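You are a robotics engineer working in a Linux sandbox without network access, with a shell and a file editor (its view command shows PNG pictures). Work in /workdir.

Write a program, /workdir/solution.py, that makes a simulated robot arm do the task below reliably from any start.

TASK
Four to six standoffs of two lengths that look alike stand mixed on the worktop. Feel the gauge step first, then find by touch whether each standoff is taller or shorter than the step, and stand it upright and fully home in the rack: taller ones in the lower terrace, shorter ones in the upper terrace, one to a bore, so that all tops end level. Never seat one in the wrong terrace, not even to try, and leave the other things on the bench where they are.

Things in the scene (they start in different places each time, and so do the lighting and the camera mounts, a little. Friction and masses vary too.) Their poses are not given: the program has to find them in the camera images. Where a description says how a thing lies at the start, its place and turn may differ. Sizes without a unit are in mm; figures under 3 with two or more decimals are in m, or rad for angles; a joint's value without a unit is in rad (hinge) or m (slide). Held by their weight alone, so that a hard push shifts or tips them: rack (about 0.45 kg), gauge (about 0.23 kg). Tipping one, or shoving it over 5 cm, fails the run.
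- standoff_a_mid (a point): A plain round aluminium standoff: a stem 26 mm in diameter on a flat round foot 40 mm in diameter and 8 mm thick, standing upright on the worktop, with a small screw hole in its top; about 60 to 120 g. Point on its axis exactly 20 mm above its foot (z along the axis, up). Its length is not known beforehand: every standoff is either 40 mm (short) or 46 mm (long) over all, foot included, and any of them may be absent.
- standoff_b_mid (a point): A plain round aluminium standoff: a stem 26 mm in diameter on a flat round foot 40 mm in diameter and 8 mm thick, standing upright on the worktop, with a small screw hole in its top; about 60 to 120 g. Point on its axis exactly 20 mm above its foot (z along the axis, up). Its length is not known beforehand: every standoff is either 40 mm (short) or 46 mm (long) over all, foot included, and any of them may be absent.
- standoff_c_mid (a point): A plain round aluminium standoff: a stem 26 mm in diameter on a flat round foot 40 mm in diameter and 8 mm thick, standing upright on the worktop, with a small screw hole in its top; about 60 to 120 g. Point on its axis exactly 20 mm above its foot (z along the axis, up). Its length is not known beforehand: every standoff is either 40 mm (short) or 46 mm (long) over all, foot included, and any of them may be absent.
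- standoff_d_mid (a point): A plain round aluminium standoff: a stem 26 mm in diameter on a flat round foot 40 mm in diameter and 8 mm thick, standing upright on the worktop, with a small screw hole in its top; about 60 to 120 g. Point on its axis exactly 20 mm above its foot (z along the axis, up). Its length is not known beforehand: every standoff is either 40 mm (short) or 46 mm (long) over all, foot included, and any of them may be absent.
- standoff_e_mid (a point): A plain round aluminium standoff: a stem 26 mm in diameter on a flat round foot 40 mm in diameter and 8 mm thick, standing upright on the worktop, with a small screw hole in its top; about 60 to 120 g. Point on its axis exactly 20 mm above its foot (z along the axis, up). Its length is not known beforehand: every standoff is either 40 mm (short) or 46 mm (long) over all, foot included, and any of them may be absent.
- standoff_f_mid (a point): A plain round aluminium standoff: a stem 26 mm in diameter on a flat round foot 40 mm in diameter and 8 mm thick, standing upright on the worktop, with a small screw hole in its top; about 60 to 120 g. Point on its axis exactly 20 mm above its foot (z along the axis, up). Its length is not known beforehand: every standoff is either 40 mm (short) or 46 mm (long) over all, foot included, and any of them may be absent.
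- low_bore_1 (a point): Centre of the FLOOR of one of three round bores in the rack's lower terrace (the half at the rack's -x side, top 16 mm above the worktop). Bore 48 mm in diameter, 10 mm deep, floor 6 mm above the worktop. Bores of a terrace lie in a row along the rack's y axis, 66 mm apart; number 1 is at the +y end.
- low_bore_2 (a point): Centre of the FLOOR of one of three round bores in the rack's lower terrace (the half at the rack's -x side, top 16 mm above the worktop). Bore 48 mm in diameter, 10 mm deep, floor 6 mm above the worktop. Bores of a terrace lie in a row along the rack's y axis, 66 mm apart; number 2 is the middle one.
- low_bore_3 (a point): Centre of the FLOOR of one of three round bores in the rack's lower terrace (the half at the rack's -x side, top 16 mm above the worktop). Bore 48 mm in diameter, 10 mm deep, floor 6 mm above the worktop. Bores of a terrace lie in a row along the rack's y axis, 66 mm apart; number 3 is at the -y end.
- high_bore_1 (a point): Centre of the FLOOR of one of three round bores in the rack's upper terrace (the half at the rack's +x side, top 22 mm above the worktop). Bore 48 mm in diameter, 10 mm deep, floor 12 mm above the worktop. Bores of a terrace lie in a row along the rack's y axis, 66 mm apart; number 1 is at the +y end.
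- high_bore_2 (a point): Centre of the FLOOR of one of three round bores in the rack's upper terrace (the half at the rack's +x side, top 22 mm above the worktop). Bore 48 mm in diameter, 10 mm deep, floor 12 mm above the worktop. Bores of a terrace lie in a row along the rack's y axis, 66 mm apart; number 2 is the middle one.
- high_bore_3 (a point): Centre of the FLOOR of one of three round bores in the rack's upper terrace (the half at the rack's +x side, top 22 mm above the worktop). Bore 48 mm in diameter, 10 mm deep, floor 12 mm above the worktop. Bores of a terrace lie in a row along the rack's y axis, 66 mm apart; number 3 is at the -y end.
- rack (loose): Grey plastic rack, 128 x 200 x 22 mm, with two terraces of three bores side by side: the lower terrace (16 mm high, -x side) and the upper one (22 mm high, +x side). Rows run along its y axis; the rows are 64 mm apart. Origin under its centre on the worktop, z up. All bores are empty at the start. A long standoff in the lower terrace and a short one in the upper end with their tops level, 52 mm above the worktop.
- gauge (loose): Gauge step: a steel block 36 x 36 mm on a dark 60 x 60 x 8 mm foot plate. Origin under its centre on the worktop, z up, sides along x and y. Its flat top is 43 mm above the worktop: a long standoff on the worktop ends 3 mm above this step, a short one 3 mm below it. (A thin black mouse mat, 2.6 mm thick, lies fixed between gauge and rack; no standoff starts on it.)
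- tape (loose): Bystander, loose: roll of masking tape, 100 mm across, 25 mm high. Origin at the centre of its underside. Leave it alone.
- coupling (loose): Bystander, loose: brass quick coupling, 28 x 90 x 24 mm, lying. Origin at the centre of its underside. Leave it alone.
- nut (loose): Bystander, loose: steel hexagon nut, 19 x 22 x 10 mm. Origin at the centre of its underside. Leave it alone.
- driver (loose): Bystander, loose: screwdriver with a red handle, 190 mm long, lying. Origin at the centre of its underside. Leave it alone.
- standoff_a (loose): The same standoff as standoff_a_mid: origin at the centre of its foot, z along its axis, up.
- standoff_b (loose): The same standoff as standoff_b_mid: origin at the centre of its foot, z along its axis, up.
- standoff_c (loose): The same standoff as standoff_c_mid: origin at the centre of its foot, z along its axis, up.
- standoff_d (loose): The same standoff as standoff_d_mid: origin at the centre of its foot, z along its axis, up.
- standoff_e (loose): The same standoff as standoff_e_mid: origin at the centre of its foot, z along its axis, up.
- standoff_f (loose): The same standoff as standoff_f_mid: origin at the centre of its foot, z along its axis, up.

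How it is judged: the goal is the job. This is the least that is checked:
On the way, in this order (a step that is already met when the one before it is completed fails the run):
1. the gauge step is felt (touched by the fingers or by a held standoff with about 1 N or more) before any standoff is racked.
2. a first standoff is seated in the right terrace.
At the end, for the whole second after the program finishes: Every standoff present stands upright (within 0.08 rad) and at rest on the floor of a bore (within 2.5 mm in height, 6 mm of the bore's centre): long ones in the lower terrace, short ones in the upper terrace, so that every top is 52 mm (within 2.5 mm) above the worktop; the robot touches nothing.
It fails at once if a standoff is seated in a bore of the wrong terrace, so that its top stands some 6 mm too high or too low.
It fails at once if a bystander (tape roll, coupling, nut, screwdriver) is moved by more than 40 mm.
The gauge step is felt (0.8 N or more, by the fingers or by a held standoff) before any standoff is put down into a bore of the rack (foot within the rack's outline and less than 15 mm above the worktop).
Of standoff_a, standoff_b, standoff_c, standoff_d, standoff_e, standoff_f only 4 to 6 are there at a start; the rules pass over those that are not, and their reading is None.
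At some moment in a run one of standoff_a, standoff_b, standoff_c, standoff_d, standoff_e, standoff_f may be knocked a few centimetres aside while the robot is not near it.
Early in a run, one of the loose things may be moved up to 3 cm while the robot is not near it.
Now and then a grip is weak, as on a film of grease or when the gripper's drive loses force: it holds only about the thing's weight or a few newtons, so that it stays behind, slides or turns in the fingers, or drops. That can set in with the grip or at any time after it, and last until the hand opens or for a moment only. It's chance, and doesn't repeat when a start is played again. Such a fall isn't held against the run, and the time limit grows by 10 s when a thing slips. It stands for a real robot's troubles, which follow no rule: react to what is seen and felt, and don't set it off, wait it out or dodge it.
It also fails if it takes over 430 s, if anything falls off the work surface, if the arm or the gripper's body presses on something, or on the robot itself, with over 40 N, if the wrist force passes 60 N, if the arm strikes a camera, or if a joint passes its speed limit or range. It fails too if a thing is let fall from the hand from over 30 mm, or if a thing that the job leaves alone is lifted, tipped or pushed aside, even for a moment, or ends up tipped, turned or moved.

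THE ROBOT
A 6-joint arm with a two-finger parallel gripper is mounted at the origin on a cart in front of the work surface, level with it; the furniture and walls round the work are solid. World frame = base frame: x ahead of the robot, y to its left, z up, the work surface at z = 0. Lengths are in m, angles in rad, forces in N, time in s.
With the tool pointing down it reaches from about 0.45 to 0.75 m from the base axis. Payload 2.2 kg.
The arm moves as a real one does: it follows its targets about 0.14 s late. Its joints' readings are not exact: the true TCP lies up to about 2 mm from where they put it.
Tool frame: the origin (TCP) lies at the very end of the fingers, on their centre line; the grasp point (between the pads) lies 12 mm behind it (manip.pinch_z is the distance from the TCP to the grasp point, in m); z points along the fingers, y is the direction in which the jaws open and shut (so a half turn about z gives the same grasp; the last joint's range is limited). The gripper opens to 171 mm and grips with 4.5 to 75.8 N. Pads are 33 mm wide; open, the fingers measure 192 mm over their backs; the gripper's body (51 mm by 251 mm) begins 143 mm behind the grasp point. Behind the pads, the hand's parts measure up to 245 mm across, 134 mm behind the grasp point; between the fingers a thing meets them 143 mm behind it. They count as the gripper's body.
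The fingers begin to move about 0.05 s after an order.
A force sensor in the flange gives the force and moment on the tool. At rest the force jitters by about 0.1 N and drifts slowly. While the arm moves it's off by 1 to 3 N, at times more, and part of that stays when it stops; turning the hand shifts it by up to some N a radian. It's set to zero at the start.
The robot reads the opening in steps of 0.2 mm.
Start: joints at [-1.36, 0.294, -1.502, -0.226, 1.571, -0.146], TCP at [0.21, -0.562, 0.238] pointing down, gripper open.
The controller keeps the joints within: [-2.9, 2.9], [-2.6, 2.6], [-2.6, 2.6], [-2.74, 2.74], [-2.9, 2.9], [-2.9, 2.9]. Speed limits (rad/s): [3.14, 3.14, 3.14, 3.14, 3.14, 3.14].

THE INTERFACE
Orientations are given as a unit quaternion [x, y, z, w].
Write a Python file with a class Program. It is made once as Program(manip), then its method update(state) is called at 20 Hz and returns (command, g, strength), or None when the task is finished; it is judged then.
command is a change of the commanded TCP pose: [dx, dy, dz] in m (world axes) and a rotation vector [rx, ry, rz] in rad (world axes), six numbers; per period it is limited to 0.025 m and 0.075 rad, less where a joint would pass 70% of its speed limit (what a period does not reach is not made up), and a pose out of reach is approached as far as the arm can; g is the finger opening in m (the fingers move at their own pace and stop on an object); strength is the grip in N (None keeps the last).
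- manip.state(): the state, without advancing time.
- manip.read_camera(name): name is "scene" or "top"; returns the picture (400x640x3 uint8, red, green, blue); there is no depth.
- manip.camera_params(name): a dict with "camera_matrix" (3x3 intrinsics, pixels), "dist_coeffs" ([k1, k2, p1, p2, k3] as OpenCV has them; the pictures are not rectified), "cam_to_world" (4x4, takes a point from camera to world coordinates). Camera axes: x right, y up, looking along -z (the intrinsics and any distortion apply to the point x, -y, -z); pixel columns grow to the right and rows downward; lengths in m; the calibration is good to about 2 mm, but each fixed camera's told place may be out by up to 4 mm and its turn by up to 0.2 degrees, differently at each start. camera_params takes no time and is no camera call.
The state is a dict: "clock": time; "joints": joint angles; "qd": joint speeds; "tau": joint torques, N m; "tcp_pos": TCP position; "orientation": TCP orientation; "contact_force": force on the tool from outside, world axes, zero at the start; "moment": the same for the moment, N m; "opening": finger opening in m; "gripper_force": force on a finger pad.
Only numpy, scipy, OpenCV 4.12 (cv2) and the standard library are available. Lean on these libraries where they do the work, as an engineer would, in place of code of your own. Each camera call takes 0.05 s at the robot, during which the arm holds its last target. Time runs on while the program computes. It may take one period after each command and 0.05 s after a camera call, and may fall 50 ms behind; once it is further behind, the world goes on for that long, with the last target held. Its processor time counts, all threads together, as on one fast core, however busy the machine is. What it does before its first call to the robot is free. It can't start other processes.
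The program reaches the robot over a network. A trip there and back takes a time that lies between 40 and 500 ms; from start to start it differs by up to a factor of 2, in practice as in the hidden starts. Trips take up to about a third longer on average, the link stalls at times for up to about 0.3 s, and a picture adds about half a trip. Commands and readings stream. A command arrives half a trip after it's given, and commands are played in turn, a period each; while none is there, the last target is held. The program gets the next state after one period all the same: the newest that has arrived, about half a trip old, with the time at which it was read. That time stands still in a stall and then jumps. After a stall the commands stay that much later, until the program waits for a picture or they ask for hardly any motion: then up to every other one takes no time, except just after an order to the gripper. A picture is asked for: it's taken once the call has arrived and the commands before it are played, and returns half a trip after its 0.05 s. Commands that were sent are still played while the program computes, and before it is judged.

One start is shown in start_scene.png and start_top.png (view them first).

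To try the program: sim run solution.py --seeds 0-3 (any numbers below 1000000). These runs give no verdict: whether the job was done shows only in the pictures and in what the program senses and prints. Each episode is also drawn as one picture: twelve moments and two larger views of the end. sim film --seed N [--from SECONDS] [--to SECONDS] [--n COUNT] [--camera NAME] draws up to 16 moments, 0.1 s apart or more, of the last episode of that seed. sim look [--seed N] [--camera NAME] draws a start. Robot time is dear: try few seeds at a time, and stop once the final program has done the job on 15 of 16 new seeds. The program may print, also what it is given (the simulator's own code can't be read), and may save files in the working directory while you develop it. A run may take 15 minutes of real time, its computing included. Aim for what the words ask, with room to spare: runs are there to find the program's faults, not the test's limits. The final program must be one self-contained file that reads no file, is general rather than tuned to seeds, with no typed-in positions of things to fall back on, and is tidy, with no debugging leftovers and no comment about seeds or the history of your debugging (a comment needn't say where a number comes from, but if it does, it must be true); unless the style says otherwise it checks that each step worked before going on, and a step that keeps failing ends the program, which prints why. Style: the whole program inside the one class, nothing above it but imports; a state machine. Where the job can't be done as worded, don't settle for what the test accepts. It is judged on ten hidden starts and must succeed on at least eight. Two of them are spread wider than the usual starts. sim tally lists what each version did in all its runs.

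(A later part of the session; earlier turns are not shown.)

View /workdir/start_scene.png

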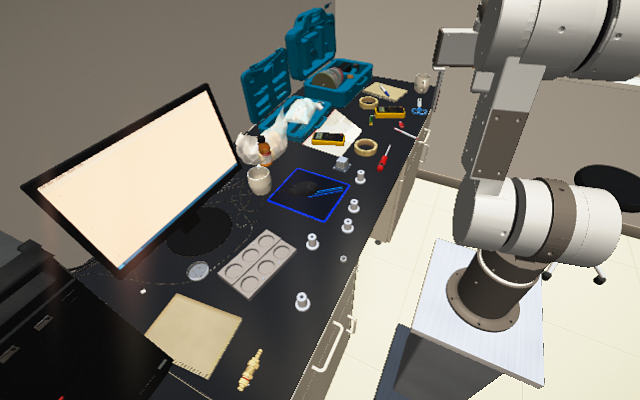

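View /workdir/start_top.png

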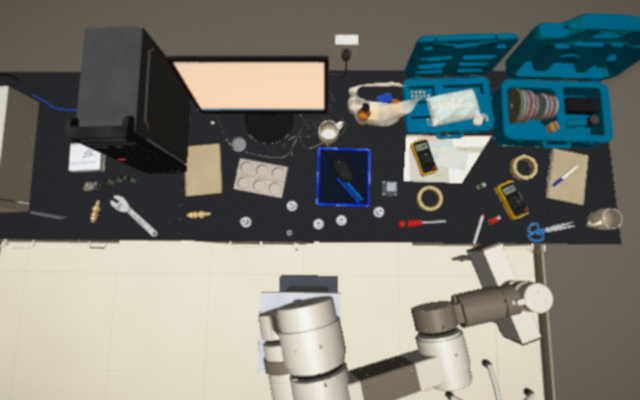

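```bash
cd /workdir; cat > exp1.py <<'E'
import numpy as np, cv2, pickle
from scipy.spatial.transform import Rotation as R
class Program:
    def __init__(s,m):
        s.m=m; s.st=m.state(); s.p=s.st['tcp_pos'].copy(); s.r=R.from_quat(s.st['orientation']); s.g=0.0; s.f=20
        s.log=[]; s.pics=[]; s.gen=s.run(); s.tag=''
    def update(s,st):
        s.st=st
        try: c=next(s.gen)
        except StopIteration:
            pickle.dump((s.log,s.pics),open('data/e1.pkl','wb')); return None
        s.log.append(dict(st,cmd=s.p.copy(),tag=s.tag,g=s.g))
        return c,s.g,s.f
    def move(s,p,yaw,v=0.25):
        r=R.from_euler('z',yaw)*R.from_euler('x',np.pi); d=np.array(p)-s.p; w=(r*s.r.inv()).as_rotvec()
        n=int(max(np.linalg.norm(d)/v,np.linalg.norm(w)/0.8,0.3)*1.57*20)+1
        for k in np.diff(0.5-0.5*np.cos(np.linspace(0,np.pi,n+1))):
            s.p=s.p+d*k; yield np.r_[d*k,w*k]
        s.r=r
    def wait(s,t):
        for i in range(int(t*20)): yield np.zeros(6)
    def pic(s):
        s.pics.append((s.m.read_camera('top'),s.m.read_camera('scene')))
    def probe(s,v,zmin):
        f0=s.st['contact_force'][2]
        while s.p[2]>zmin and s.st['contact_force'][2]-f0<3:
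            s.p[2]-=v/20; yield np.array([0,0,-v/20,0,0,0])
    def run(s):
        yield from s.wait(1)
        for tag,xy,vs in(('gauge',(.461,-.327),(.002,.005)),('so',(.446,-.063),(.004,)),('so2',(.412,.31),(.004,)),('rack',(.555,.17),())):
            s.tag=tag+' go'
            yield from s.move([*xy,.12],0); yield from s.wait(1.5); s.pic()
            for v in vs:
                s.tag=tag+' near'
                yield from s.move([*xy,.054],0,.1); yield from s.wait(1.5)
                s.tag=tag+' probe'
                yield from s.probe(v,.03); yield from s.wait(1.5)
                s.tag=tag+' back'
                for i in range(30):
                    s.p[2]+=.0002; yield np.array([0,0,.0002,0,0,0])
            yield from s.move([*xy,.12],0)
        s.g=.05; s.tag='open'; yield from s.wait(2); s.pic()
        s.g=.0; yield from s.wait(2)
        s.tag='turn'
        yield from s.move([.5,0,.12],1.2);yield from s.wait(1.5); s.pic()
        yield from s.move([.42,-.33,.14],0);yield from s.wait(1.5); s.pic()
E
sim run exp1.py --seeds 0; cat > pl.py <<'E'
import pickle,numpy as np,cv2
L,P=pickle.load(open('data/e1.pkl','rb'))
np.set_printoptions(suppress=True,linewidth=200)
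for i,l in enumerate(L):
    if i%4==0 and (i<640 or i%12==0): print(i,'%.2f'%l['clock'],l['tag'],(l['cmd']*1e3).round(1),((l['tcp_pos']-l['cmd'])*1e3).round(2),l['contact_force'].round(1),'%.4f'%abs(l['qd']).max(),round(l['opening']*1e3,1),round(l['gripper_force'],1))
cv2.imwrite('pics/a.png',np.vstack([np.hstack(p) for p in P[:4]])[...,::-1])
cv2.imwrite('pics/b.png',np.vstack([np.hstack(p) for p in P[4:]])[...,::-1])
E
python3 pl.py; python3 -c "import matplotlib"
```

View /workdir/pics/a.png

View /workdir/pics/b.png

```text
seed 0: ran (79.01 s)
  peaks (forces smoothed over 0.04 s; joint_speed as a share of its limit): {'wrist_N': 16.31, 'joint_speed': 0.32}
seed 0 drawn, picture: /workdir/pics/film_13_0.png
1 run
0 0.00  [ 209.1 -559.8  232.6] [0. 0. 0.] [0. 0. 0.] 0.0023 171.3 0.0
4 0.11  [ 209.1 -559.8  232.6] [ 0.03 -0.    0.01] [0.  0.1 0. ] 0.0012 171.3 0.0
8 0.27  [ 209.1 -559.8  232.6] [ 0.02 -0.02  0.03] [-0.1 -0.2  0. ] 0.0008 163.5 0.0
12 0.49  [ 209.1 -559.8  232.6] [-0.01 -0.04  0.04] [-0.3 -0.2 -0.1] 0.0008 135.6 0.0
16 0.71  [ 209.1 -559.8  232.6] [ 0.   -0.03  0.04] [-0.3 -0.4 -0. ] 0.0011 108.2 0.0
20 0.88 gauge go [ 209.3 -559.6  232.4] [-0.27 -0.28  0.16] [-0.2 -0.2  0.1] 0.0005 86.0 0.0
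24 1.11 gauge go [ 215.7 -553.7  229.6] [-6.69 -6.21  3.03] [ 0.  -0.3 -0. ] 0.0009 57.3 0.0
28 1.28 gauge go [ 230.3 -540.2  223.1] [-21.19 -19.65   9.62] [-0.5 -0.5 -0.2] 0.0336 35.1 0.0
32 1.48 gauge go [ 252.  -520.2  213.4] [-37.34 -36.76  21.06] [-1.2 -0.3  0. ] 0.1629 10.9 0.0
36 1.68 gauge go [ 279.3 -494.9  201.2] [-51.21 -49.86  28.49] [-1.7 -0.5  0. ] 0.2651 0.5 0.0
40 1.92 gauge go [ 310.5 -466.1  187.3] [-57.76 -56.18  31.96] [-1.5 -0.3  0.1] 0.3065 0.5 0.0
44 2.11 gauge go [ 343.3 -435.8  172.6] [-65.61 -63.74  35.78] [-2.6  0.1 -0.2] 0.3768 0.5 0.0
48 2.29 gauge go [ 375.5 -406.   158.2] [-69.7  -67.66  37.85] [-3.   0.1  0.1] 0.4016 0.5 0.0
52 2.48 gauge go [ 405.  -378.7  145. ] [-68.17 -66.22  37.83] [-4.  -0.4 -1. ] 0.3763 0.5 0.0
56 2.70 gauge go [ 429.7 -355.9  134. ] [-58.78 -57.93  34.2 ] [-4.9 -0.3 -1.2] 0.3806 0.5 0.0
60 2.89 gauge go [ 448.  -339.   125.8] [-48.22 -48.08  29.41] [-5.3 -2.1  0.2] 0.3468 0.5 0.0
64 3.06 gauge go [ 458.6 -329.2  121.1] [-36.9  -37.49  24.24] [-5.1 -1.6  0.1] 0.2959 0.5 0.0
68 3.27 gauge go [ 461. -327.  120.] [-17.47 -19.11  14.41] [-6.  -2.1  0.2] 0.2010 0.5 0.0
72 3.48 gauge go [ 461. -327.  120.] [-4.92 -6.45  7.43] [-6.4 -1.8 -0.4] 0.1020 0.5 0.0
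76 3.70 gauge go [ 461. -327.  120.] [-0.07 -2.82  6.02] [-6.6 -2.7 -0.6] 0.0135 0.5 0.0
80 3.90 gauge go [ 461. -327.  120.] [ 0.31 -2.77  6.16] [-6.7 -3.2 -0.6] 0.0021 0.5 0.0
84 4.08 gauge go [ 461. -327.  120.] [ 0.39 -2.56  6.01] [-6.8 -2.7 -0.3] 0.0018 0.5 0.0
88 4.30 gauge go [ 461. -327.  120.] [ 0.46 -2.43  5.93] [-6.6 -2.7 -0.3] 0.0006 0.5 0.0
92 4.51 gauge go [ 461. -327.  120.] [ 0.48 -2.39  5.91] [-6.7 -2.8 -0.5] 0.0006 0.5 0.0
96 4.71 gauge go [ 461. -327.  120.] [ 0.48 -2.39  5.9 ] [-6.7 -2.7 -0.4] 0.0006 0.5 0.0
100 5.58 gauge near [ 461.  -327.   116.7] [ 0.53 -2.43  9.24] [-6.5 -2.7 -0.8] 0.0007 0.5 0.0
104 5.77 gauge near [ 461.  -327.   103.5] [ 0.53 -2.44 22.47] [-6.7 -2.8 -0.7] 0.0012 0.5 0.0
108 5.99 gauge near [ 461.  -327.    84.5] [ 1.6  -3.46 38.73] [-6.  -2.   0.8] 0.1499 0.5 0.0
112 6.18 gauge near [ 461.  -327.    66.4] [ 0.73 -2.59 43.3 ] [-6.4 -2.7  0.7] 0.2800 0.5 0.0
116 6.38 gauge near [ 461.  -327.    55.5] [ 0.49 -2.4  35.46] [-6.4 -2.9  0.3] 0.3230 0.5 0.0
120 6.58 gauge near [ 461. -327.   54.] [ 0.23 -2.16 19.23] [-6.7 -2.5 -0.2] 0.2575 0.5 0.0
124 6.79 gauge near [ 461. -327.   54.] [ 0.25 -2.18  7.54] [-6.8 -2.7 -0.5] 0.0927 0.5 0.0
128 6.95 gauge near [ 461. -327.   54.] [ 0.67 -2.57  6.42] [-6.8 -2.3  0.3] 0.0168 0.5 0.0
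132 7.17 gauge near [ 461. -327.   54.] [ 0.72 -2.61  6.42] [-6.8 -2.1 -0.1] 0.0028 0.5 0.0
136 7.39 gauge near [ 461. -327.   54.] [ 0.54 -2.45  6.05] [-6.4 -2.5 -0.1] 0.0012 0.5 0.0
140 7.58 gauge near [ 461. -327.   54.] [ 0.5  -2.4   5.95] [-6.2 -2.4 -0.2] 0.0010 0.5 0.0
144 7.78 gauge near [ 461. -327.   54.] [ 0.48 -2.38  5.91] [-6.  -2.4 -0.6] 0.0009 0.5 0.0
148 7.97 gauge near [ 461. -327.   54.] [ 0.47 -2.38  5.9 ] [-6.2 -2.5 -0.4] 0.0005 0.5 0.0
152 8.18 gauge probe [ 461.  -327.    53.6] [ 0.48 -2.38  6.3 ] [-6.  -2.5 -0.3] 0.0012 0.5 0.0
156 8.33 gauge probe [ 461.  -327.    53.2] [ 0.5  -2.4   6.73] [-6.1 -2.7 -0.3] 0.0018 0.5 0.0
160 8.57 gauge probe [ 461.  -327.    52.8] [ 0.46 -2.36  6.71] [-6.1 -2.3 -0.1] 0.0058 0.5 0.0
164 8.78 gauge probe [ 461.  -327.    52.4] [ 0.49 -2.39  6.74] [-5.8 -2.5 -0.2] 0.0065 0.5 0.0
168 8.98 gauge probe [ 461. -327.   52.] [ 0.49 -2.39  6.73] [-6.5 -2.7  0.2] 0.0064 0.5 0.0
172 9.18 gauge probe [ 461.  -327.    51.6] [ 0.49 -2.4   6.73] [-6.6 -2.7  0.2] 0.0065 0.5 0.0
176 9.36 gauge probe [ 461.  -327.    51.2] [ 0.49 -2.4   6.78] [-6.3 -2.4  0.1] 0.0067 0.5 0.0
180 9.57 gauge probe [ 461.  -327.    50.8] [ 0.49 -2.4   6.77] [-6.3 -2.8  0.1] 0.0066 0.5 0.0
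184 9.78 gauge probe [ 461.  -327.    50.4] [ 0.49 -2.39  6.75] [-6.5 -3.2 -0. ] 0.0062 0.5 0.0
188 9.97 gauge probe [ 461. -327.   50.] [ 0.49 -2.4   6.77] [-6.6 -3.2  0.4] 0.0081 0.5 0.0
192 10.16 gauge probe [ 461.  -327.    49.6] [ 0.49 -2.4   6.8 ] [-6.3 -2.7  0.4] 0.0066 0.5 0.0
196 10.38 gauge probe [ 461.  -327.    49.2] [ 0.49 -2.4   6.75] [-6.5 -3.   0.4] 0.0062 0.5 0.0
200 10.58 gauge probe [ 461.  -327.    48.8] [ 0.49 -2.4   6.75] [-6.3 -2.7  0.3] 0.0071 0.5 0.0
204 10.77 gauge probe [ 461.  -327.    48.4] [ 0.49 -2.4   6.79] [-6.4 -2.6  0.6] 0.0061 0.5 0.0
208 10.98 gauge probe [ 461. -327.   48.] [ 0.49 -2.39  6.75] [-6.1 -2.6  0.3] 0.0067 0.5 0.0
212 11.17 gauge probe [ 461.  -327.    47.6] [ 0.49 -2.4   6.78] [-6.7 -2.7  0.1] 0.0055 0.5 0.0
216 11.38 gauge probe [ 461.  -327.    47.2] [ 0.49 -2.4   6.75] [-6.9 -2.7 -0. ] 0.0066 0.5 0.0
220 11.59 gauge probe [ 461.  -327.    46.8] [ 0.49 -2.4   6.73] [-6.6 -2.5  0.2] 0.0059 0.5 0.0
224 11.78 gauge probe [ 461.  -327.    46.4] [ 0.49 -2.4   6.75] [-6.1 -2.7  0. ] 0.0072 0.5 0.0
228 11.98 gauge probe [ 461. -327.   46.] [ 0.49 -2.4   6.75] [-6.  -2.6 -0. ] 0.0060 0.5 0.0
232 12.16 gauge probe [ 461.  -327.    45.6] [ 0.49 -2.39  6.8 ] [-6.1 -2.4 -0.2] 0.0068 0.5 0.0
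236 12.38 gauge probe [ 461.  -327.    45.2] [ 0.49 -2.39  6.75] [-6.5 -2.2  0.1] 0.0065 0.5 0.0
240 12.57 gauge probe [ 461.  -327.    44.8] [ 0.5  -2.4   6.79] [-6.2 -2.3  0.2] 0.0061 0.5 0.0
244 12.78 gauge probe [ 461.  -327.    44.4] [ 0.49 -2.39  6.77] [-6.1 -2.2  0.2] 0.0066 0.5 0.0
248 12.99 gauge probe [ 461. -327.   44.] [ 0.49 -2.39  6.75] [-6.  -2.7  0.4] 0.0070 0.5 0.0
252 13.18 gauge probe [ 461.  -327.    43.6] [ 0.49 -2.4   6.77] [-6.1 -2.4  0.3] 0.0072 0.5 0.0
256 13.37 gauge probe [ 461.  -327.    43.2] [ 0.49 -2.4   6.8 ] [-6.4 -2.7  0.3] 0.0067 0.5 0.0
260 13.58 gauge probe [ 461.  -327.    42.8] [ 0.49 -2.4   6.77] [-6.5 -2.5  0.3] 0.0058 0.5 0.0
264 13.78 gauge probe [ 461.  -327.    42.4] [ 0.49 -2.4   6.77] [-6.3 -2.5  0.2] 0.0073 0.5 0.0
268 13.97 gauge probe [ 461. -327.   42.] [ 0.49 -2.39  6.78] [-6.9 -2.5  0.6] 0.0064 0.5 0.0
272 14.18 gauge probe [ 461.  -327.    41.6] [ 0.49 -2.4   6.78] [-6.7 -2.3  0.3] 0.0059 0.5 0.0
276 14.38 gauge probe [ 461.  -327.    41.2] [ 0.49 -2.39  6.77] [-6.7 -2.6  0.2] 0.0069 0.5 0.0
280 14.58 gauge probe [ 461.  -327.    40.8] [ 0.49 -2.4   6.77] [-6.5 -2.6 -0. ] 0.0057 0.5 0.0
284 14.79 gauge probe [ 461.  -327.    40.4] [ 0.49 -2.4   6.75] [-6.5 -2.7  0. ] 0.0061 0.5 0.0
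288 14.97 gauge probe [ 461. -327.   40.] [ 0.49 -2.4   6.79] [-6.4 -2.6  0. ] 0.0073 0.5 0.0
292 15.15 gauge probe [ 461.  -327.    39.6] [ 0.49 -2.4   6.83] [-6.9 -2.7  0.1] 0.0062 0.5 0.0
296 15.38 gauge probe [ 461.  -327.    39.2] [ 0.49 -2.39  6.77] [-6.7 -3.   0.1] 0.0079 0.5 0.0
300 15.56 gauge probe [ 461.  -327.    38.8] [ 0.49 -2.39  6.82] [-6.7 -3.2  0.1] 0.0071 0.5 0.0
304 15.78 gauge probe [ 461.  -327.    38.4] [ 0.49 -2.4   6.79] [-6.2 -2.6 -0.2] 0.0057 0.5 0.0
308 15.97 gauge probe [ 461. -327.   38.] [ 0.49 -2.39  6.78] [-6.5 -2.2  0. ] 0.0075 0.5 0.0
312 16.16 gauge probe [ 461.  -327.    37.6] [ 0.49 -2.4   6.82] [-6.4 -2.3 -0.1] 0.0059 0.5 0.0
316 16.38 gauge probe [ 461.  -327.    37.2] [ 0.49 -2.39  6.79] [-6.8 -2.7  0.1] 0.0064 0.5 0.0
320 16.57 gauge probe [ 461.  -327.    36.8] [ 0.49 -2.39  6.78] [-6.4 -2.4  0. ] 0.0063 0.5 0.0
324 16.77 gauge probe [ 461.  -327.    36.4] [ 0.57 -2.47  6.94] [-7.2 -1.9  1.5] 0.0090 0.5 0.8
328 16.96 gauge probe [ 461.  -327.    36.2] [ 0.83 -2.74  7.12] [-7.3 -1.9  3.5] 0.0087 0.5 1.9
332 17.18 gauge probe [ 461.  -327.    36.2] [ 1.16 -3.05  7.11] [-7.8 -1.3  6.7] 0.0078 0.5 3.3
336 17.37 gauge probe [ 461.  -327.    36.2] [ 1.33 -3.21  7.11] [-7.9 -1.4  7.3] 0.0015 0.5 3.7
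340 17.57 gauge probe [ 461.  -327.    36.2] [ 1.34 -3.22  7.11] [-8.  -1.5  7.4] 0.0006 0.5 3.7
344 17.78 gauge probe [ 461.  -327.    36.2] [ 1.34 -3.22  7.11] [-7.8 -1.5  7.3] 0.0009 0.5 3.7
348 17.96 gauge probe [ 461.  -327.    36.2] [ 1.34 -3.22  7.11] [-7.8 -1.5  7.1] 0.0013 0.5 3.7
352 18.19 gauge probe [ 461.  -327.    36.2] [ 1.34 -3.22  7.11] [-7.9 -1.5  7.4] 0.0010 0.5 3.7
356 18.38 gauge probe [ 461.  -327.    36.2] [ 1.34 -3.22  7.11] [-8.  -1.3  7.4] 0.0008 0.5 3.7
360 18.57 gauge back [ 461. -327.   37.] [ 1.34 -3.22  6.31] [-7.9 -1.5  7.5] 0.0012 0.5 3.7
364 18.78 gauge back [ 461.  -327.    37.8] [ 1.34 -3.22  5.51] [-7.9 -1.3  7.4] 0.0009 0.5 3.7
368 18.98 gauge back [ 461.  -327.    38.6] [ 1.29 -3.17  4.75] [-5.4 -3.8  3.4] 0.0152 0.5 1.8
372 19.15 gauge back [ 461.  -327.    39.4] [ 0.6  -2.47  3.93] [-5.3 -3.4  2.1] 0.0275 0.5 1.1
376 19.38 gauge back [ 461.  -327.    40.2] [-0.17 -1.69  3.37] [-6.7 -2.5 -0.6] 0.0139 0.5 0.0
380 19.56 gauge back [ 461. -327.   41.] [-0.04 -1.81  3.56] [-5.8 -2.4 -0.1] 0.0115 0.5 0.0
384 19.78 gauge back [ 461.  -327.    41.8] [ 0.26 -2.11  3.99] [-6.  -2.4 -0. ] 0.0122 0.5 0.0
388 19.98 gauge near [ 461.  -327.    43.3] [ 0.42 -2.26  3.45] [-6.5 -2.6 -0.2] 0.0135 0.5 0.0
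392 20.13 gauge near [ 461.  -327.    49.9] [ 0.47 -2.31 -2.5 ] [-6.3 -2.2 -0.2] 0.0134 0.5 0.0
396 20.38 gauge near [ 461. -327.   54.] [ 0.22 -2.1  -5.14] [-6.3 -3.  -0.9] 0.0648 0.5 0.0
400 20.57 gauge near [ 461. -327.   54.] [ 0.6  -2.44  1.11] [-6.3 -2.4 -0.6] 0.1055 0.5 0.0
404 20.78 gauge near [ 461. -327.   54.] [ 0.84 -2.67  6.13] [-6.5 -2.4 -0.1] 0.0242 0.5 0.0
408 20.98 gauge near [ 461. -327.   54.] [ 0.47 -2.32  5.84] [-6.5 -2.7 -0.1] 0.0005 0.5 0.0
412 21.16 gauge near [ 461. -327.   54.] [ 0.46 -2.31  5.83] [-6.5 -2.7 -0.3] 0.0013 0.5 0.0
416 21.35 gauge near [ 461. -327.   54.] [ 0.48 -2.37  5.86] [-6.6 -2.6 -0.3] 0.0013 0.5 0.0
420 21.56 gauge near [ 461. -327.   54.] [ 0.48 -2.37  5.86] [-6.5 -2.3 -0.2] 0.0010 0.5 0.0
424 21.77 gauge near [ 461. -327.   54.] [ 0.48 -2.38  5.86] [-6.5 -2.5 -0.4] 0.0013 0.5 0.0
428 21.96 gauge probe [ 461.  -327.    53.5] [ 0.48 -2.38  6.36] [-6.3 -2.2 -0.3] 0.0008 0.5 0.0
432 22.15 gauge probe [ 461.  -327.    52.5] [ 0.48 -2.38  7.36] [-6.7 -2.2 -0.3] 0.0006 0.5 0.0
436 22.39 gauge probe [ 461.  -327.    51.5] [ 0.51 -2.4   8.35] [-6.6 -2.4 -0.3] 0.0099 0.5 0.0
440 22.56 gauge probe [ 461.  -327.    50.5] [ 0.68 -2.57  9.07] [-6.3 -2.6 -0.3] 0.0137 0.5 0.0
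444 22.77 gauge probe [ 461.  -327.    49.5] [ 0.86 -2.77  9.13] [-6.2 -2.6 -0.4] 0.0182 0.5 0.0
448 22.98 gauge probe [ 461.  -327.    48.5] [ 0.58 -2.48  8.77] [-6.3 -2.4  0.1] 0.0175 0.5 0.0
452 23.18 gauge probe [ 461.  -327.    47.5] [ 0.54 -2.43  8.67] [-6.7 -2.6 -0.1] 0.0170 0.5 0.0
456 23.38 gauge probe [ 461.  -327.    46.5] [ 0.51 -2.41  8.69] [-6.5 -2.3  0. ] 0.0164 0.5 0.0
460 23.58 gauge probe [ 461.  -327.    45.5] [ 0.5  -2.4   8.64] [-6.  -2.6 -0. ] 0.0159 0.5 0.0
464 23.78 gauge probe [ 461.  -327.    44.5] [ 0.5  -2.4   8.63] [-6.2 -2.8  0.3] 0.0168 0.5 0.0
468 23.97 gauge probe [ 461.  -327.    43.5] [ 0.48 -2.41  8.72] [-6.5 -2.5 -0.3] 0.0158 0.5 0.0
472 24.06 gauge probe [ 461.  -327.    42.5] [ 0.48 -2.41  9.26] [-6.3 -2.7 -0.6] 0.0157 0.5 0.0
476 24.39 gauge probe [ 461.  -327.    41.5] [ 0.48 -2.41  8.59] [-6.1 -2.9  0.3] 0.0150 0.5 0.0
480 24.58 gauge probe [ 461.  -327.    40.5] [ 0.52 -2.45  8.91] [-6.2 -2.5  0.5] 0.0153 0.5 0.0
484 24.77 gauge probe [ 461.  -327.    39.5] [ 0.47 -2.4   8.91] [-7.  -2.2  0.4] 0.0165 0.5 0.0
488 24.98 gauge probe [ 461.  -327.    38.5] [ 0.48 -2.4   8.88] [-6.6 -2.6  0.3] 0.0162 0.5 0.0
492 25.18 gauge probe [ 461.  -327.    37.5] [ 0.48 -2.41  8.88] [-6.5 -2.6 -0.2] 0.0169 0.5 0.0
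496 25.38 gauge probe [ 461.  -327.    36.5] [ 0.48 -2.41  8.88] [-6.4 -2.5 -0.1] 0.0161 0.5 0.0
500 25.58 gauge probe [ 461.  -327.    35.5] [ 0.48 -2.41  8.88] [-6.  -2.6  0.1] 0.0157 0.5 0.0
504 25.78 gauge probe [ 461.  -327.    34.5] [ 0.48 -2.41  8.88] [-6.3 -2.3  0.8] 0.0168 0.5 0.0
508 25.98 gauge probe [ 461.  -327.    33.7] [ 1.12 -3.04  9.56] [-7.7 -1.3  6.8] 0.0218 0.5 3.0
512 26.17 gauge probe [ 461.  -327.    33.7] [ 1.79 -3.69  9.56] [-8.1 -1.   9.8] 0.0212 0.5 4.8
516 26.38 gauge probe [ 461.  -327.    33.7] [ 2.57 -4.45  9.56] [-9.2 -0.8 13.2] 0.0207 0.5 6.8
520 26.57 gauge probe [ 461.  -327.    33.7] [ 3.04 -4.91  9.57] [-9.3 -0.2 15.8] 0.0038 0.5 8.0
524 26.78 gauge probe [ 461.  -327.    33.7] [ 3.07 -4.94  9.57] [-9.3 -0.5 15.7] 0.0007 0.5 7.9
528 26.92 gauge probe [ 461.  -327.    33.7] [ 3.07 -4.94  9.57] [-9.4 -0.3 15.6] 0.0013 0.5 8.0
532 27.18 gauge probe [ 461.  -327.    33.7] [ 3.07 -4.94  9.57] [-9.4 -0.3 15.6] 0.0005 0.5 8.0
536 27.34 gauge probe [ 461.  -327.    33.7] [ 3.07 -4.94  9.57] [-9.4 -0.3 15.8] 0.0007 0.5 8.0
540 27.56 gauge back [ 461.  -327.    34.3] [ 3.06 -4.94  8.97] [-9.4 -0.4 15.6] 0.0010 0.5 8.0
544 27.77 gauge back [ 461.  -327.    35.1] [ 3.07 -4.94  8.17] [-9.3 -0.1 15.7] 0.0007 0.5 8.0
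548 27.96 gauge back [ 461.  -327.    35.9] [ 3.06 -4.93  7.37] [-8.9 -1.  14.5] 0.0060 0.5 7.5
552 28.13 gauge back [ 461.  -327.    36.7] [ 2.83 -4.74  6.62] [-5.3 -3.9  8.5] 0.0155 0.5 4.3
556 28.39 gauge back [ 461.  -327.    37.5] [ 2.08 -4.03  5.81] [-5.1 -3.8  6. ] 0.0160 0.5 3.1
560 28.42 gauge back [ 461.  -327.    38.3] [ 2.01 -3.97  5.01] [-5.4 -3.6  6.1] 0.0149 0.5 3.0
564 28.77 gauge back [ 461.  -327.    39.1] [ 0.95 -2.91  4.18] [-5.1 -3.3  3.8] 0.0091 0.5 2.0
568 28.96 gauge back [ 461.  -327.    41.4] [ 0.58 -2.54  1.94] [-5.2 -3.2  3.5] 0.0175 0.5 1.8
572 29.18 gauge back [ 461.  -327.    74.2] [ -0.17  -1.78 -30.84] [-5.9 -3.3  0.4] 0.0159 0.5 0.3
576 29.37 gauge back [ 461.  -327.   113.6] [ -0.34  -1.6  -69.74] [-6.1 -2.9 -0.1] 0.0142 0.5 0.0
580 29.58 so go [ 460.9 -324.8  120. ] [ -0.9   -3.26 -74.27] [-6.9 -2.3 -1.9] 0.2019 0.5 0.0
584 29.77 so go [ 459.9 -307.2  120. ] [  0.16 -20.81 -48.61] [-7.2 -1.4 -1.1] 0.6546 0.5 0.0
588 29.98 so go [ 458.  -274.5  120. ] [  4.5  -55.71  -4.11] [-5.5 -2.   0.8] 0.4522 0.5 0.0
592 30.15 so go [ 455.6 -231.1  120. ] [  6.49 -97.94   6.54] [-6.7 -3.1  0.4] 0.0739 0.5 0.0
596 30.37 so go [ 452.8 -182.8  120. ] [   6.9  -130.18    4.24] [-6.2 -3.5 -1. ] 0.2580 0.5 0.0
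600 30.57 so go [ 450.2 -136.2  120. ] [   8.77 -147.53    5.64] [-6.4 -4.3 -0. ] 0.3902 0.5 0.0
604 30.77 so go [448.  -97.5 120. ] [   8.87 -144.96    6.02] [-6.9 -2.6 -0.4] 0.4280 0.5 0.0
608 30.98 so go [446.5 -71.9 120. ] [   7.57 -119.07    6.45] [-6.2 -2.9  0.5] 0.4041 0.5 0.0
612 31.18 so go [446. -63. 120.] [  5.45 -81.1    6.73] [-6.4 -2.5 -0.1] 0.4080 0.5 0.0
616 31.37 so go [446. -63. 120.] [  3.28 -44.18   6.86] [-7.  -2.6 -0.3] 0.3481 0.5 0.0
620 31.53 so go [446. -63. 120.] [  1.81 -19.48   6.87] [-6.2 -1.9  0.6] 0.2424 0.5 0.0
624 31.77 so go [446. -63. 120.] [ 0.63 -3.7   6.12] [-6.3 -2.3 -0.1] 0.0453 0.5 0.0
628 31.82 so go [446. -63. 120.] [ 0.58 -3.23  6.06] [-6.1 -2.6  0.2] 0.0277 0.5 0.0
632 32.18 so go [446. -63. 120.] [ 0.45 -2.63  5.87] [-5.9 -3.1  0.1] 0.0016 0.5 0.0
636 32.38 so go [446. -63. 120.] [ 0.43 -2.47  5.85] [-6.1 -2.8 -0.1] 0.0010 0.5 0.0
648 33.73 so near [446.  -63.  107.6] [ 0.49 -2.42 18.36] [-6.4 -2.8  0.3] 0.0061 0.5 0.0
660 34.31 so near [446.  -63.   57.3] [ 0.76 -2.49 39.79] [-6.3 -2.6 -0.2] 0.4590 0.5 0.0
672 34.91 so near [446. -63.  54.] [ 0.83 -2.55  7.63] [-6.5 -2.4 -0.3] 0.0880 0.5 0.0
684 35.49 so near [446. -63.  54.] [ 0.56 -2.4   6.02] [-6.1 -2.8 -0.4] 0.0012 0.5 0.0
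696 36.12 so probe [446.  -63.   53.4] [ 0.48 -2.37  6.52] [-6.3 -2.8 -0.1] 0.0011 0.5 0.0
708 36.73 so probe [446. -63.  51.] [ 0.47 -2.37  7.49] [-6.7 -2.3 -0. ] 0.0199 0.5 0.0
720 37.33 so probe [446.  -63.   48.6] [ 0.5  -2.36  7.56] [-6.2 -3.1  0.3] 0.0188 0.5 0.0
732 37.92 so probe [446.  -63.   46.2] [ 0.5  -2.36  7.59] [-6.5 -2.8  0.5] 0.0201 0.5 0.0
744 38.52 so probe [446.  -63.   43.8] [ 0.5  -2.36  7.63] [-5.8 -2.6  0.3] 0.0201 0.5 0.0
756 39.11 so probe [446.  -63.   41.4] [ 0.43 -2.34  7.74] [-6.4 -1.7  0. ] 0.0110 0.5 0.0
768 39.73 so probe [446. -63.  39.] [ 0.49 -2.36  7.89] [-6.2 -2.1  0.4] 0.0195 0.5 0.0
780 40.33 so probe [446.  -63.   38.2] [ 2.45 -3.02  8.02] [-8.9 -1.7 11.1] 0.0268 0.5 5.6
792 40.90 so probe [446.  -63.   38.2] [ 2.87 -3.16  8.02] [-9.2 -1.2 12.9] 0.0007 0.5 6.4
804 41.52 so back [446.  -63.   38.6] [ 2.86 -3.16  7.62] [-9.4 -1.2 12.9] 0.0004 0.5 6.4
816 42.12 so back [446. -63.  41.] [ 2.24 -2.95  5.3 ] [-5.1 -2.7  5.4] 0.0204 0.5 3.0
828 42.71 so back [446.  -63.   43.4] [-0.66 -1.95  3.29] [-6.  -2.8 -0. ] 0.0196 0.5 0.0
840 43.29 so back [446.  -63.  112.8] [  0.2   -2.28 -62.87] [-6.1 -2.6 -0.4] 0.0859 0.5 0.0
852 43.88 so2 go [442.5 -24.5 120. ] [  5.08 -40.8    6.7 ] [-5.7 -3.5  0.5] 0.1187 0.5 0.0
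864 44.52 so2 go [431.2  99.2 120. ] [   9.66 -101.93    5.88] [-5.5 -2.6  0.1] 0.4056 0.5 0.0
876 45.10 so2 go [418.7 237.  120. ] [   9.81 -110.02    5.91] [-6.7 -3.4  0. ] 0.5606 0.5 0.0
888 45.68 so2 go [412.1 308.4 120. ] [  4.09 -54.76   5.26] [-6.7 -2.4 -0. ] 0.3455 0.5 0.0
900 46.33 so2 go [412. 310. 120.] [ 0.42 -3.07  5.73] [-6.4 -2.7 -0.4] 0.0151 0.5 0.0
912 46.91 so2 go [412. 310. 120.] [ 0.5  -2.47  5.92] [-6.4 -2.9 -0.3] 0.0011 0.5 0.0
924 48.26 so2 near [412.  310.  114.3] [ 0.49 -2.42 11.65] [-6.3 -3.  -0.2] 0.0009 0.5 0.0
936 48.87 so2 near [412.  310.   62.8] [ 0.63 -2.29 44.79] [-6.1 -2.7  0.4] 0.3313 0.5 0.0
948 49.46 so2 near [412. 310.  54.] [ 0.12 -2.6   7.14] [-6.3 -2.6 -0.4] 0.1014 0.5 0.0
960 50.08 so2 near [412. 310.  54.] [ 0.54 -2.33  6.04] [-6.1 -2.7 -0.2] 0.0014 0.5 0.0
972 50.67 so2 probe [412.  310.   53.8] [ 0.46 -2.37  6.11] [-6.1 -2.5 -0.1] 0.0004 0.5 0.0
984 51.28 so2 probe [412.  310.   51.4] [ 0.44 -2.38  7.75] [-6.4 -2.3 -0.1] 0.0135 0.5 0.0
996 51.88 so2 probe [412. 310.  49.] [ 0.47 -2.36  7.82] [-6.2 -2.6 -0. ] 0.0155 0.5 0.0
1008 52.47 so2 probe [412.  310.   46.6] [ 0.47 -2.36  7.86] [-6.3 -3.1 -0.3] 0.0158 0.5 0.0
1020 53.02 so2 probe [412.  310.   44.2] [ 0.47 -2.36  8.03] [-6.1 -2.7  0.1] 0.0168 0.5 0.0
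1032 53.67 so2 probe [412.  310.   41.8] [ 0.47 -2.36  7.83] [-6.2 -2.7  0. ] 0.0135 0.5 0.0
1044 54.27 so2 probe [412.  310.   39.4] [ 0.47 -2.36  7.82] [-6.3 -2.8  0.7] 0.0161 0.5 0.0
1056 54.86 so2 probe [412. 310.  37.] [ 0.47 -2.36  7.89] [-6.4 -2.2  0.2] 0.0150 0.5 0.0
1068 55.48 so2 probe [412.  310.   34.6] [ 0.47 -2.36  7.83] [-6.2 -2.1  0.2] 0.0164 0.5 0.0
1080 56.06 so2 probe [412.  310.   32.2] [ 0.72 -2.2   8.16] [-6.9 -2.8  2.2] 0.0205 0.5 1.1
1092 56.67 so2 probe [412.  310.   32.2] [ 2.54 -1.23  8.09] [-8.3 -3.8 11.5] 0.0011 0.5 5.7
1104 57.25 so2 probe [412.  310.   32.2] [ 2.55 -1.23  8.09] [-8.4 -3.8 11.6] 0.0008 0.5 5.7
1116 57.87 so2 back [412.  310.   33.4] [ 2.55 -1.23  6.89] [-8.4 -3.7 11.4] 0.0007 0.5 5.7
1128 58.48 so2 back [412.  310.   35.8] [ 1.07 -2.08  4.54] [-5.2 -2.2  4. ] 0.0311 0.5 1.9
1140 59.05 so2 back [412.  310.   38.2] [-0.31 -2.79  3.5 ] [-6.2 -2.  -0.2] 0.0151 0.5 0.0
1152 59.64 rack go [412.5 309.5 120. ] [ -2.43  -3.16 -64.06] [-6.5 -2.7 -2.1] 0.6101 0.5 0.0
1164 60.27 rack go [483.5 240.  120. ] [-60.71  56.72   5.19] [-7.1 -1.1 -0. ] 0.2353 0.5 0.0
1176 60.86 rack go [554.5 170.5 120. ] [-44.48  40.68   4.85] [-5.6 -2.3 -0.4] 0.3502 0.5 0.0
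1188 61.48 rack go [555. 170. 120.] [-0.09 -1.78  5.81] [-7.  -2.   0.3] 0.0073 0.5 0.0
1200 62.07 rack go [555. 170. 120.] [ 0.43 -2.31  5.92] [-6.4 -1.6 -0.5] 0.0015 0.5 0.0
1212 63.38 rack go [555. 170. 120.] [ 0.46 -2.34  5.92] [-6.5 -1.6 -0.2] 0.0005 0.5 0.0
1224 63.99 open [555. 170. 120.] [ 0.46 -2.34  5.92] [-6.6 -1.8 -0.6] 0.0006 0.5 0.0
1236 64.59 open [555. 170. 120.] [ 0.46 -2.34  5.92] [-6.7 -2.  -0.3] 0.0007 49.9 0.0
1248 65.22 open [555. 170. 120.] [ 0.46 -2.34  5.92] [-6.6 -1.9 -0.3] 0.0010 49.9 0.0
1260 66.49 open [555. 170. 120.] [ 0.46 -2.34  5.92] [-6.6 -2.  -0.2] 0.0008 49.9 0.0
1272 67.11 open [555. 170. 120.] [ 0.46 -2.34  5.92] [-6.4 -1.9 -0.3] 0.0015 1.2 0.0
1284 67.69 open [555. 170. 120.] [ 0.46 -2.34  5.92] [-6.4 -2.  -0.3] 0.0006 0.5 0.0
1296 68.30 open [555. 170. 120.] [ 0.46 -2.34  5.92] [-6.5 -1.9 -0.2] 0.0006 0.5 0.0
1308 68.90 turn [548.2 148.9 120. ] [ 6.65 16.77  5.4 ] [-6.9 -2.  -0.3] 0.1946 0.5 0.0
1320 69.49 turn [529.3  90.6 120. ] [14.32 39.73  5.98] [-6.3 -2.7 -0.9] 0.8104 0.5 0.0
1332 70.11 turn [509.4  29.  120. ] [14.27 38.78  6.52] [-6.2 -5.9 -0.3] 0.9867 0.5 0.0
1344 70.71 turn [500.1   0.2 120. ] [ 5.92 12.69  6.83] [-7.1 -8.1 -0.1] 0.5856 0.5 0.0
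1356 71.31 turn [500.  -0. 120.] [ 0.65 -2.33  6.26] [-6.  -8.7  0.1] 0.0080 0.5 0.0
1368 71.89 turn [500.  -0. 120.] [ 0.56 -2.4   6.17] [-5.9 -8.9  0.2] 0.0009 0.5 0.0
1380 73.25 turn [497.9  -8.8 120.5] [2.59 6.37 5.4 ] [-5.6 -9.1  0. ] 0.0011 0.5 0.0
1392 73.84 turn [477.7 -92.  125.6] [16.73 63.18  2.14] [-5.7 -7.3  0.1] 0.2448 0.5 0.0
1404 74.38 turn [ 447.1 -218.   133.2] [ 25.49 100.13  -0.14] [-7.3 -7.6 -0. ] 0.4299 0.5 0.0
1416 75.02 turn [ 424.1 -313.   139. ] [21.68 85.38  0.57] [-7.2 -4.8 -0.6] 0.3779 0.5 0.0
1428 75.65 turn [ 420. -330.  140.] [3.2  9.22 4.95] [-5.9 -3.6  0.5] 0.1519 0.5 0.0
1440 76.25 turn [ 420. -330.  140.] [ 0.57 -2.16  5.95] [-6.5 -2.  -0.1] 0.0028 0.5 0.0
1452 76.85 turn [ 420. -330.  140.] [ 0.46 -2.38  5.91] [-6.6 -1.9 -0.2] 0.0013 0.5 0.0
Traceback (most recent call last):
  File "<string>", line 1, in <module>
    import matplotlib
ModuleNotFoundError: No module named 'matplotlib'
```

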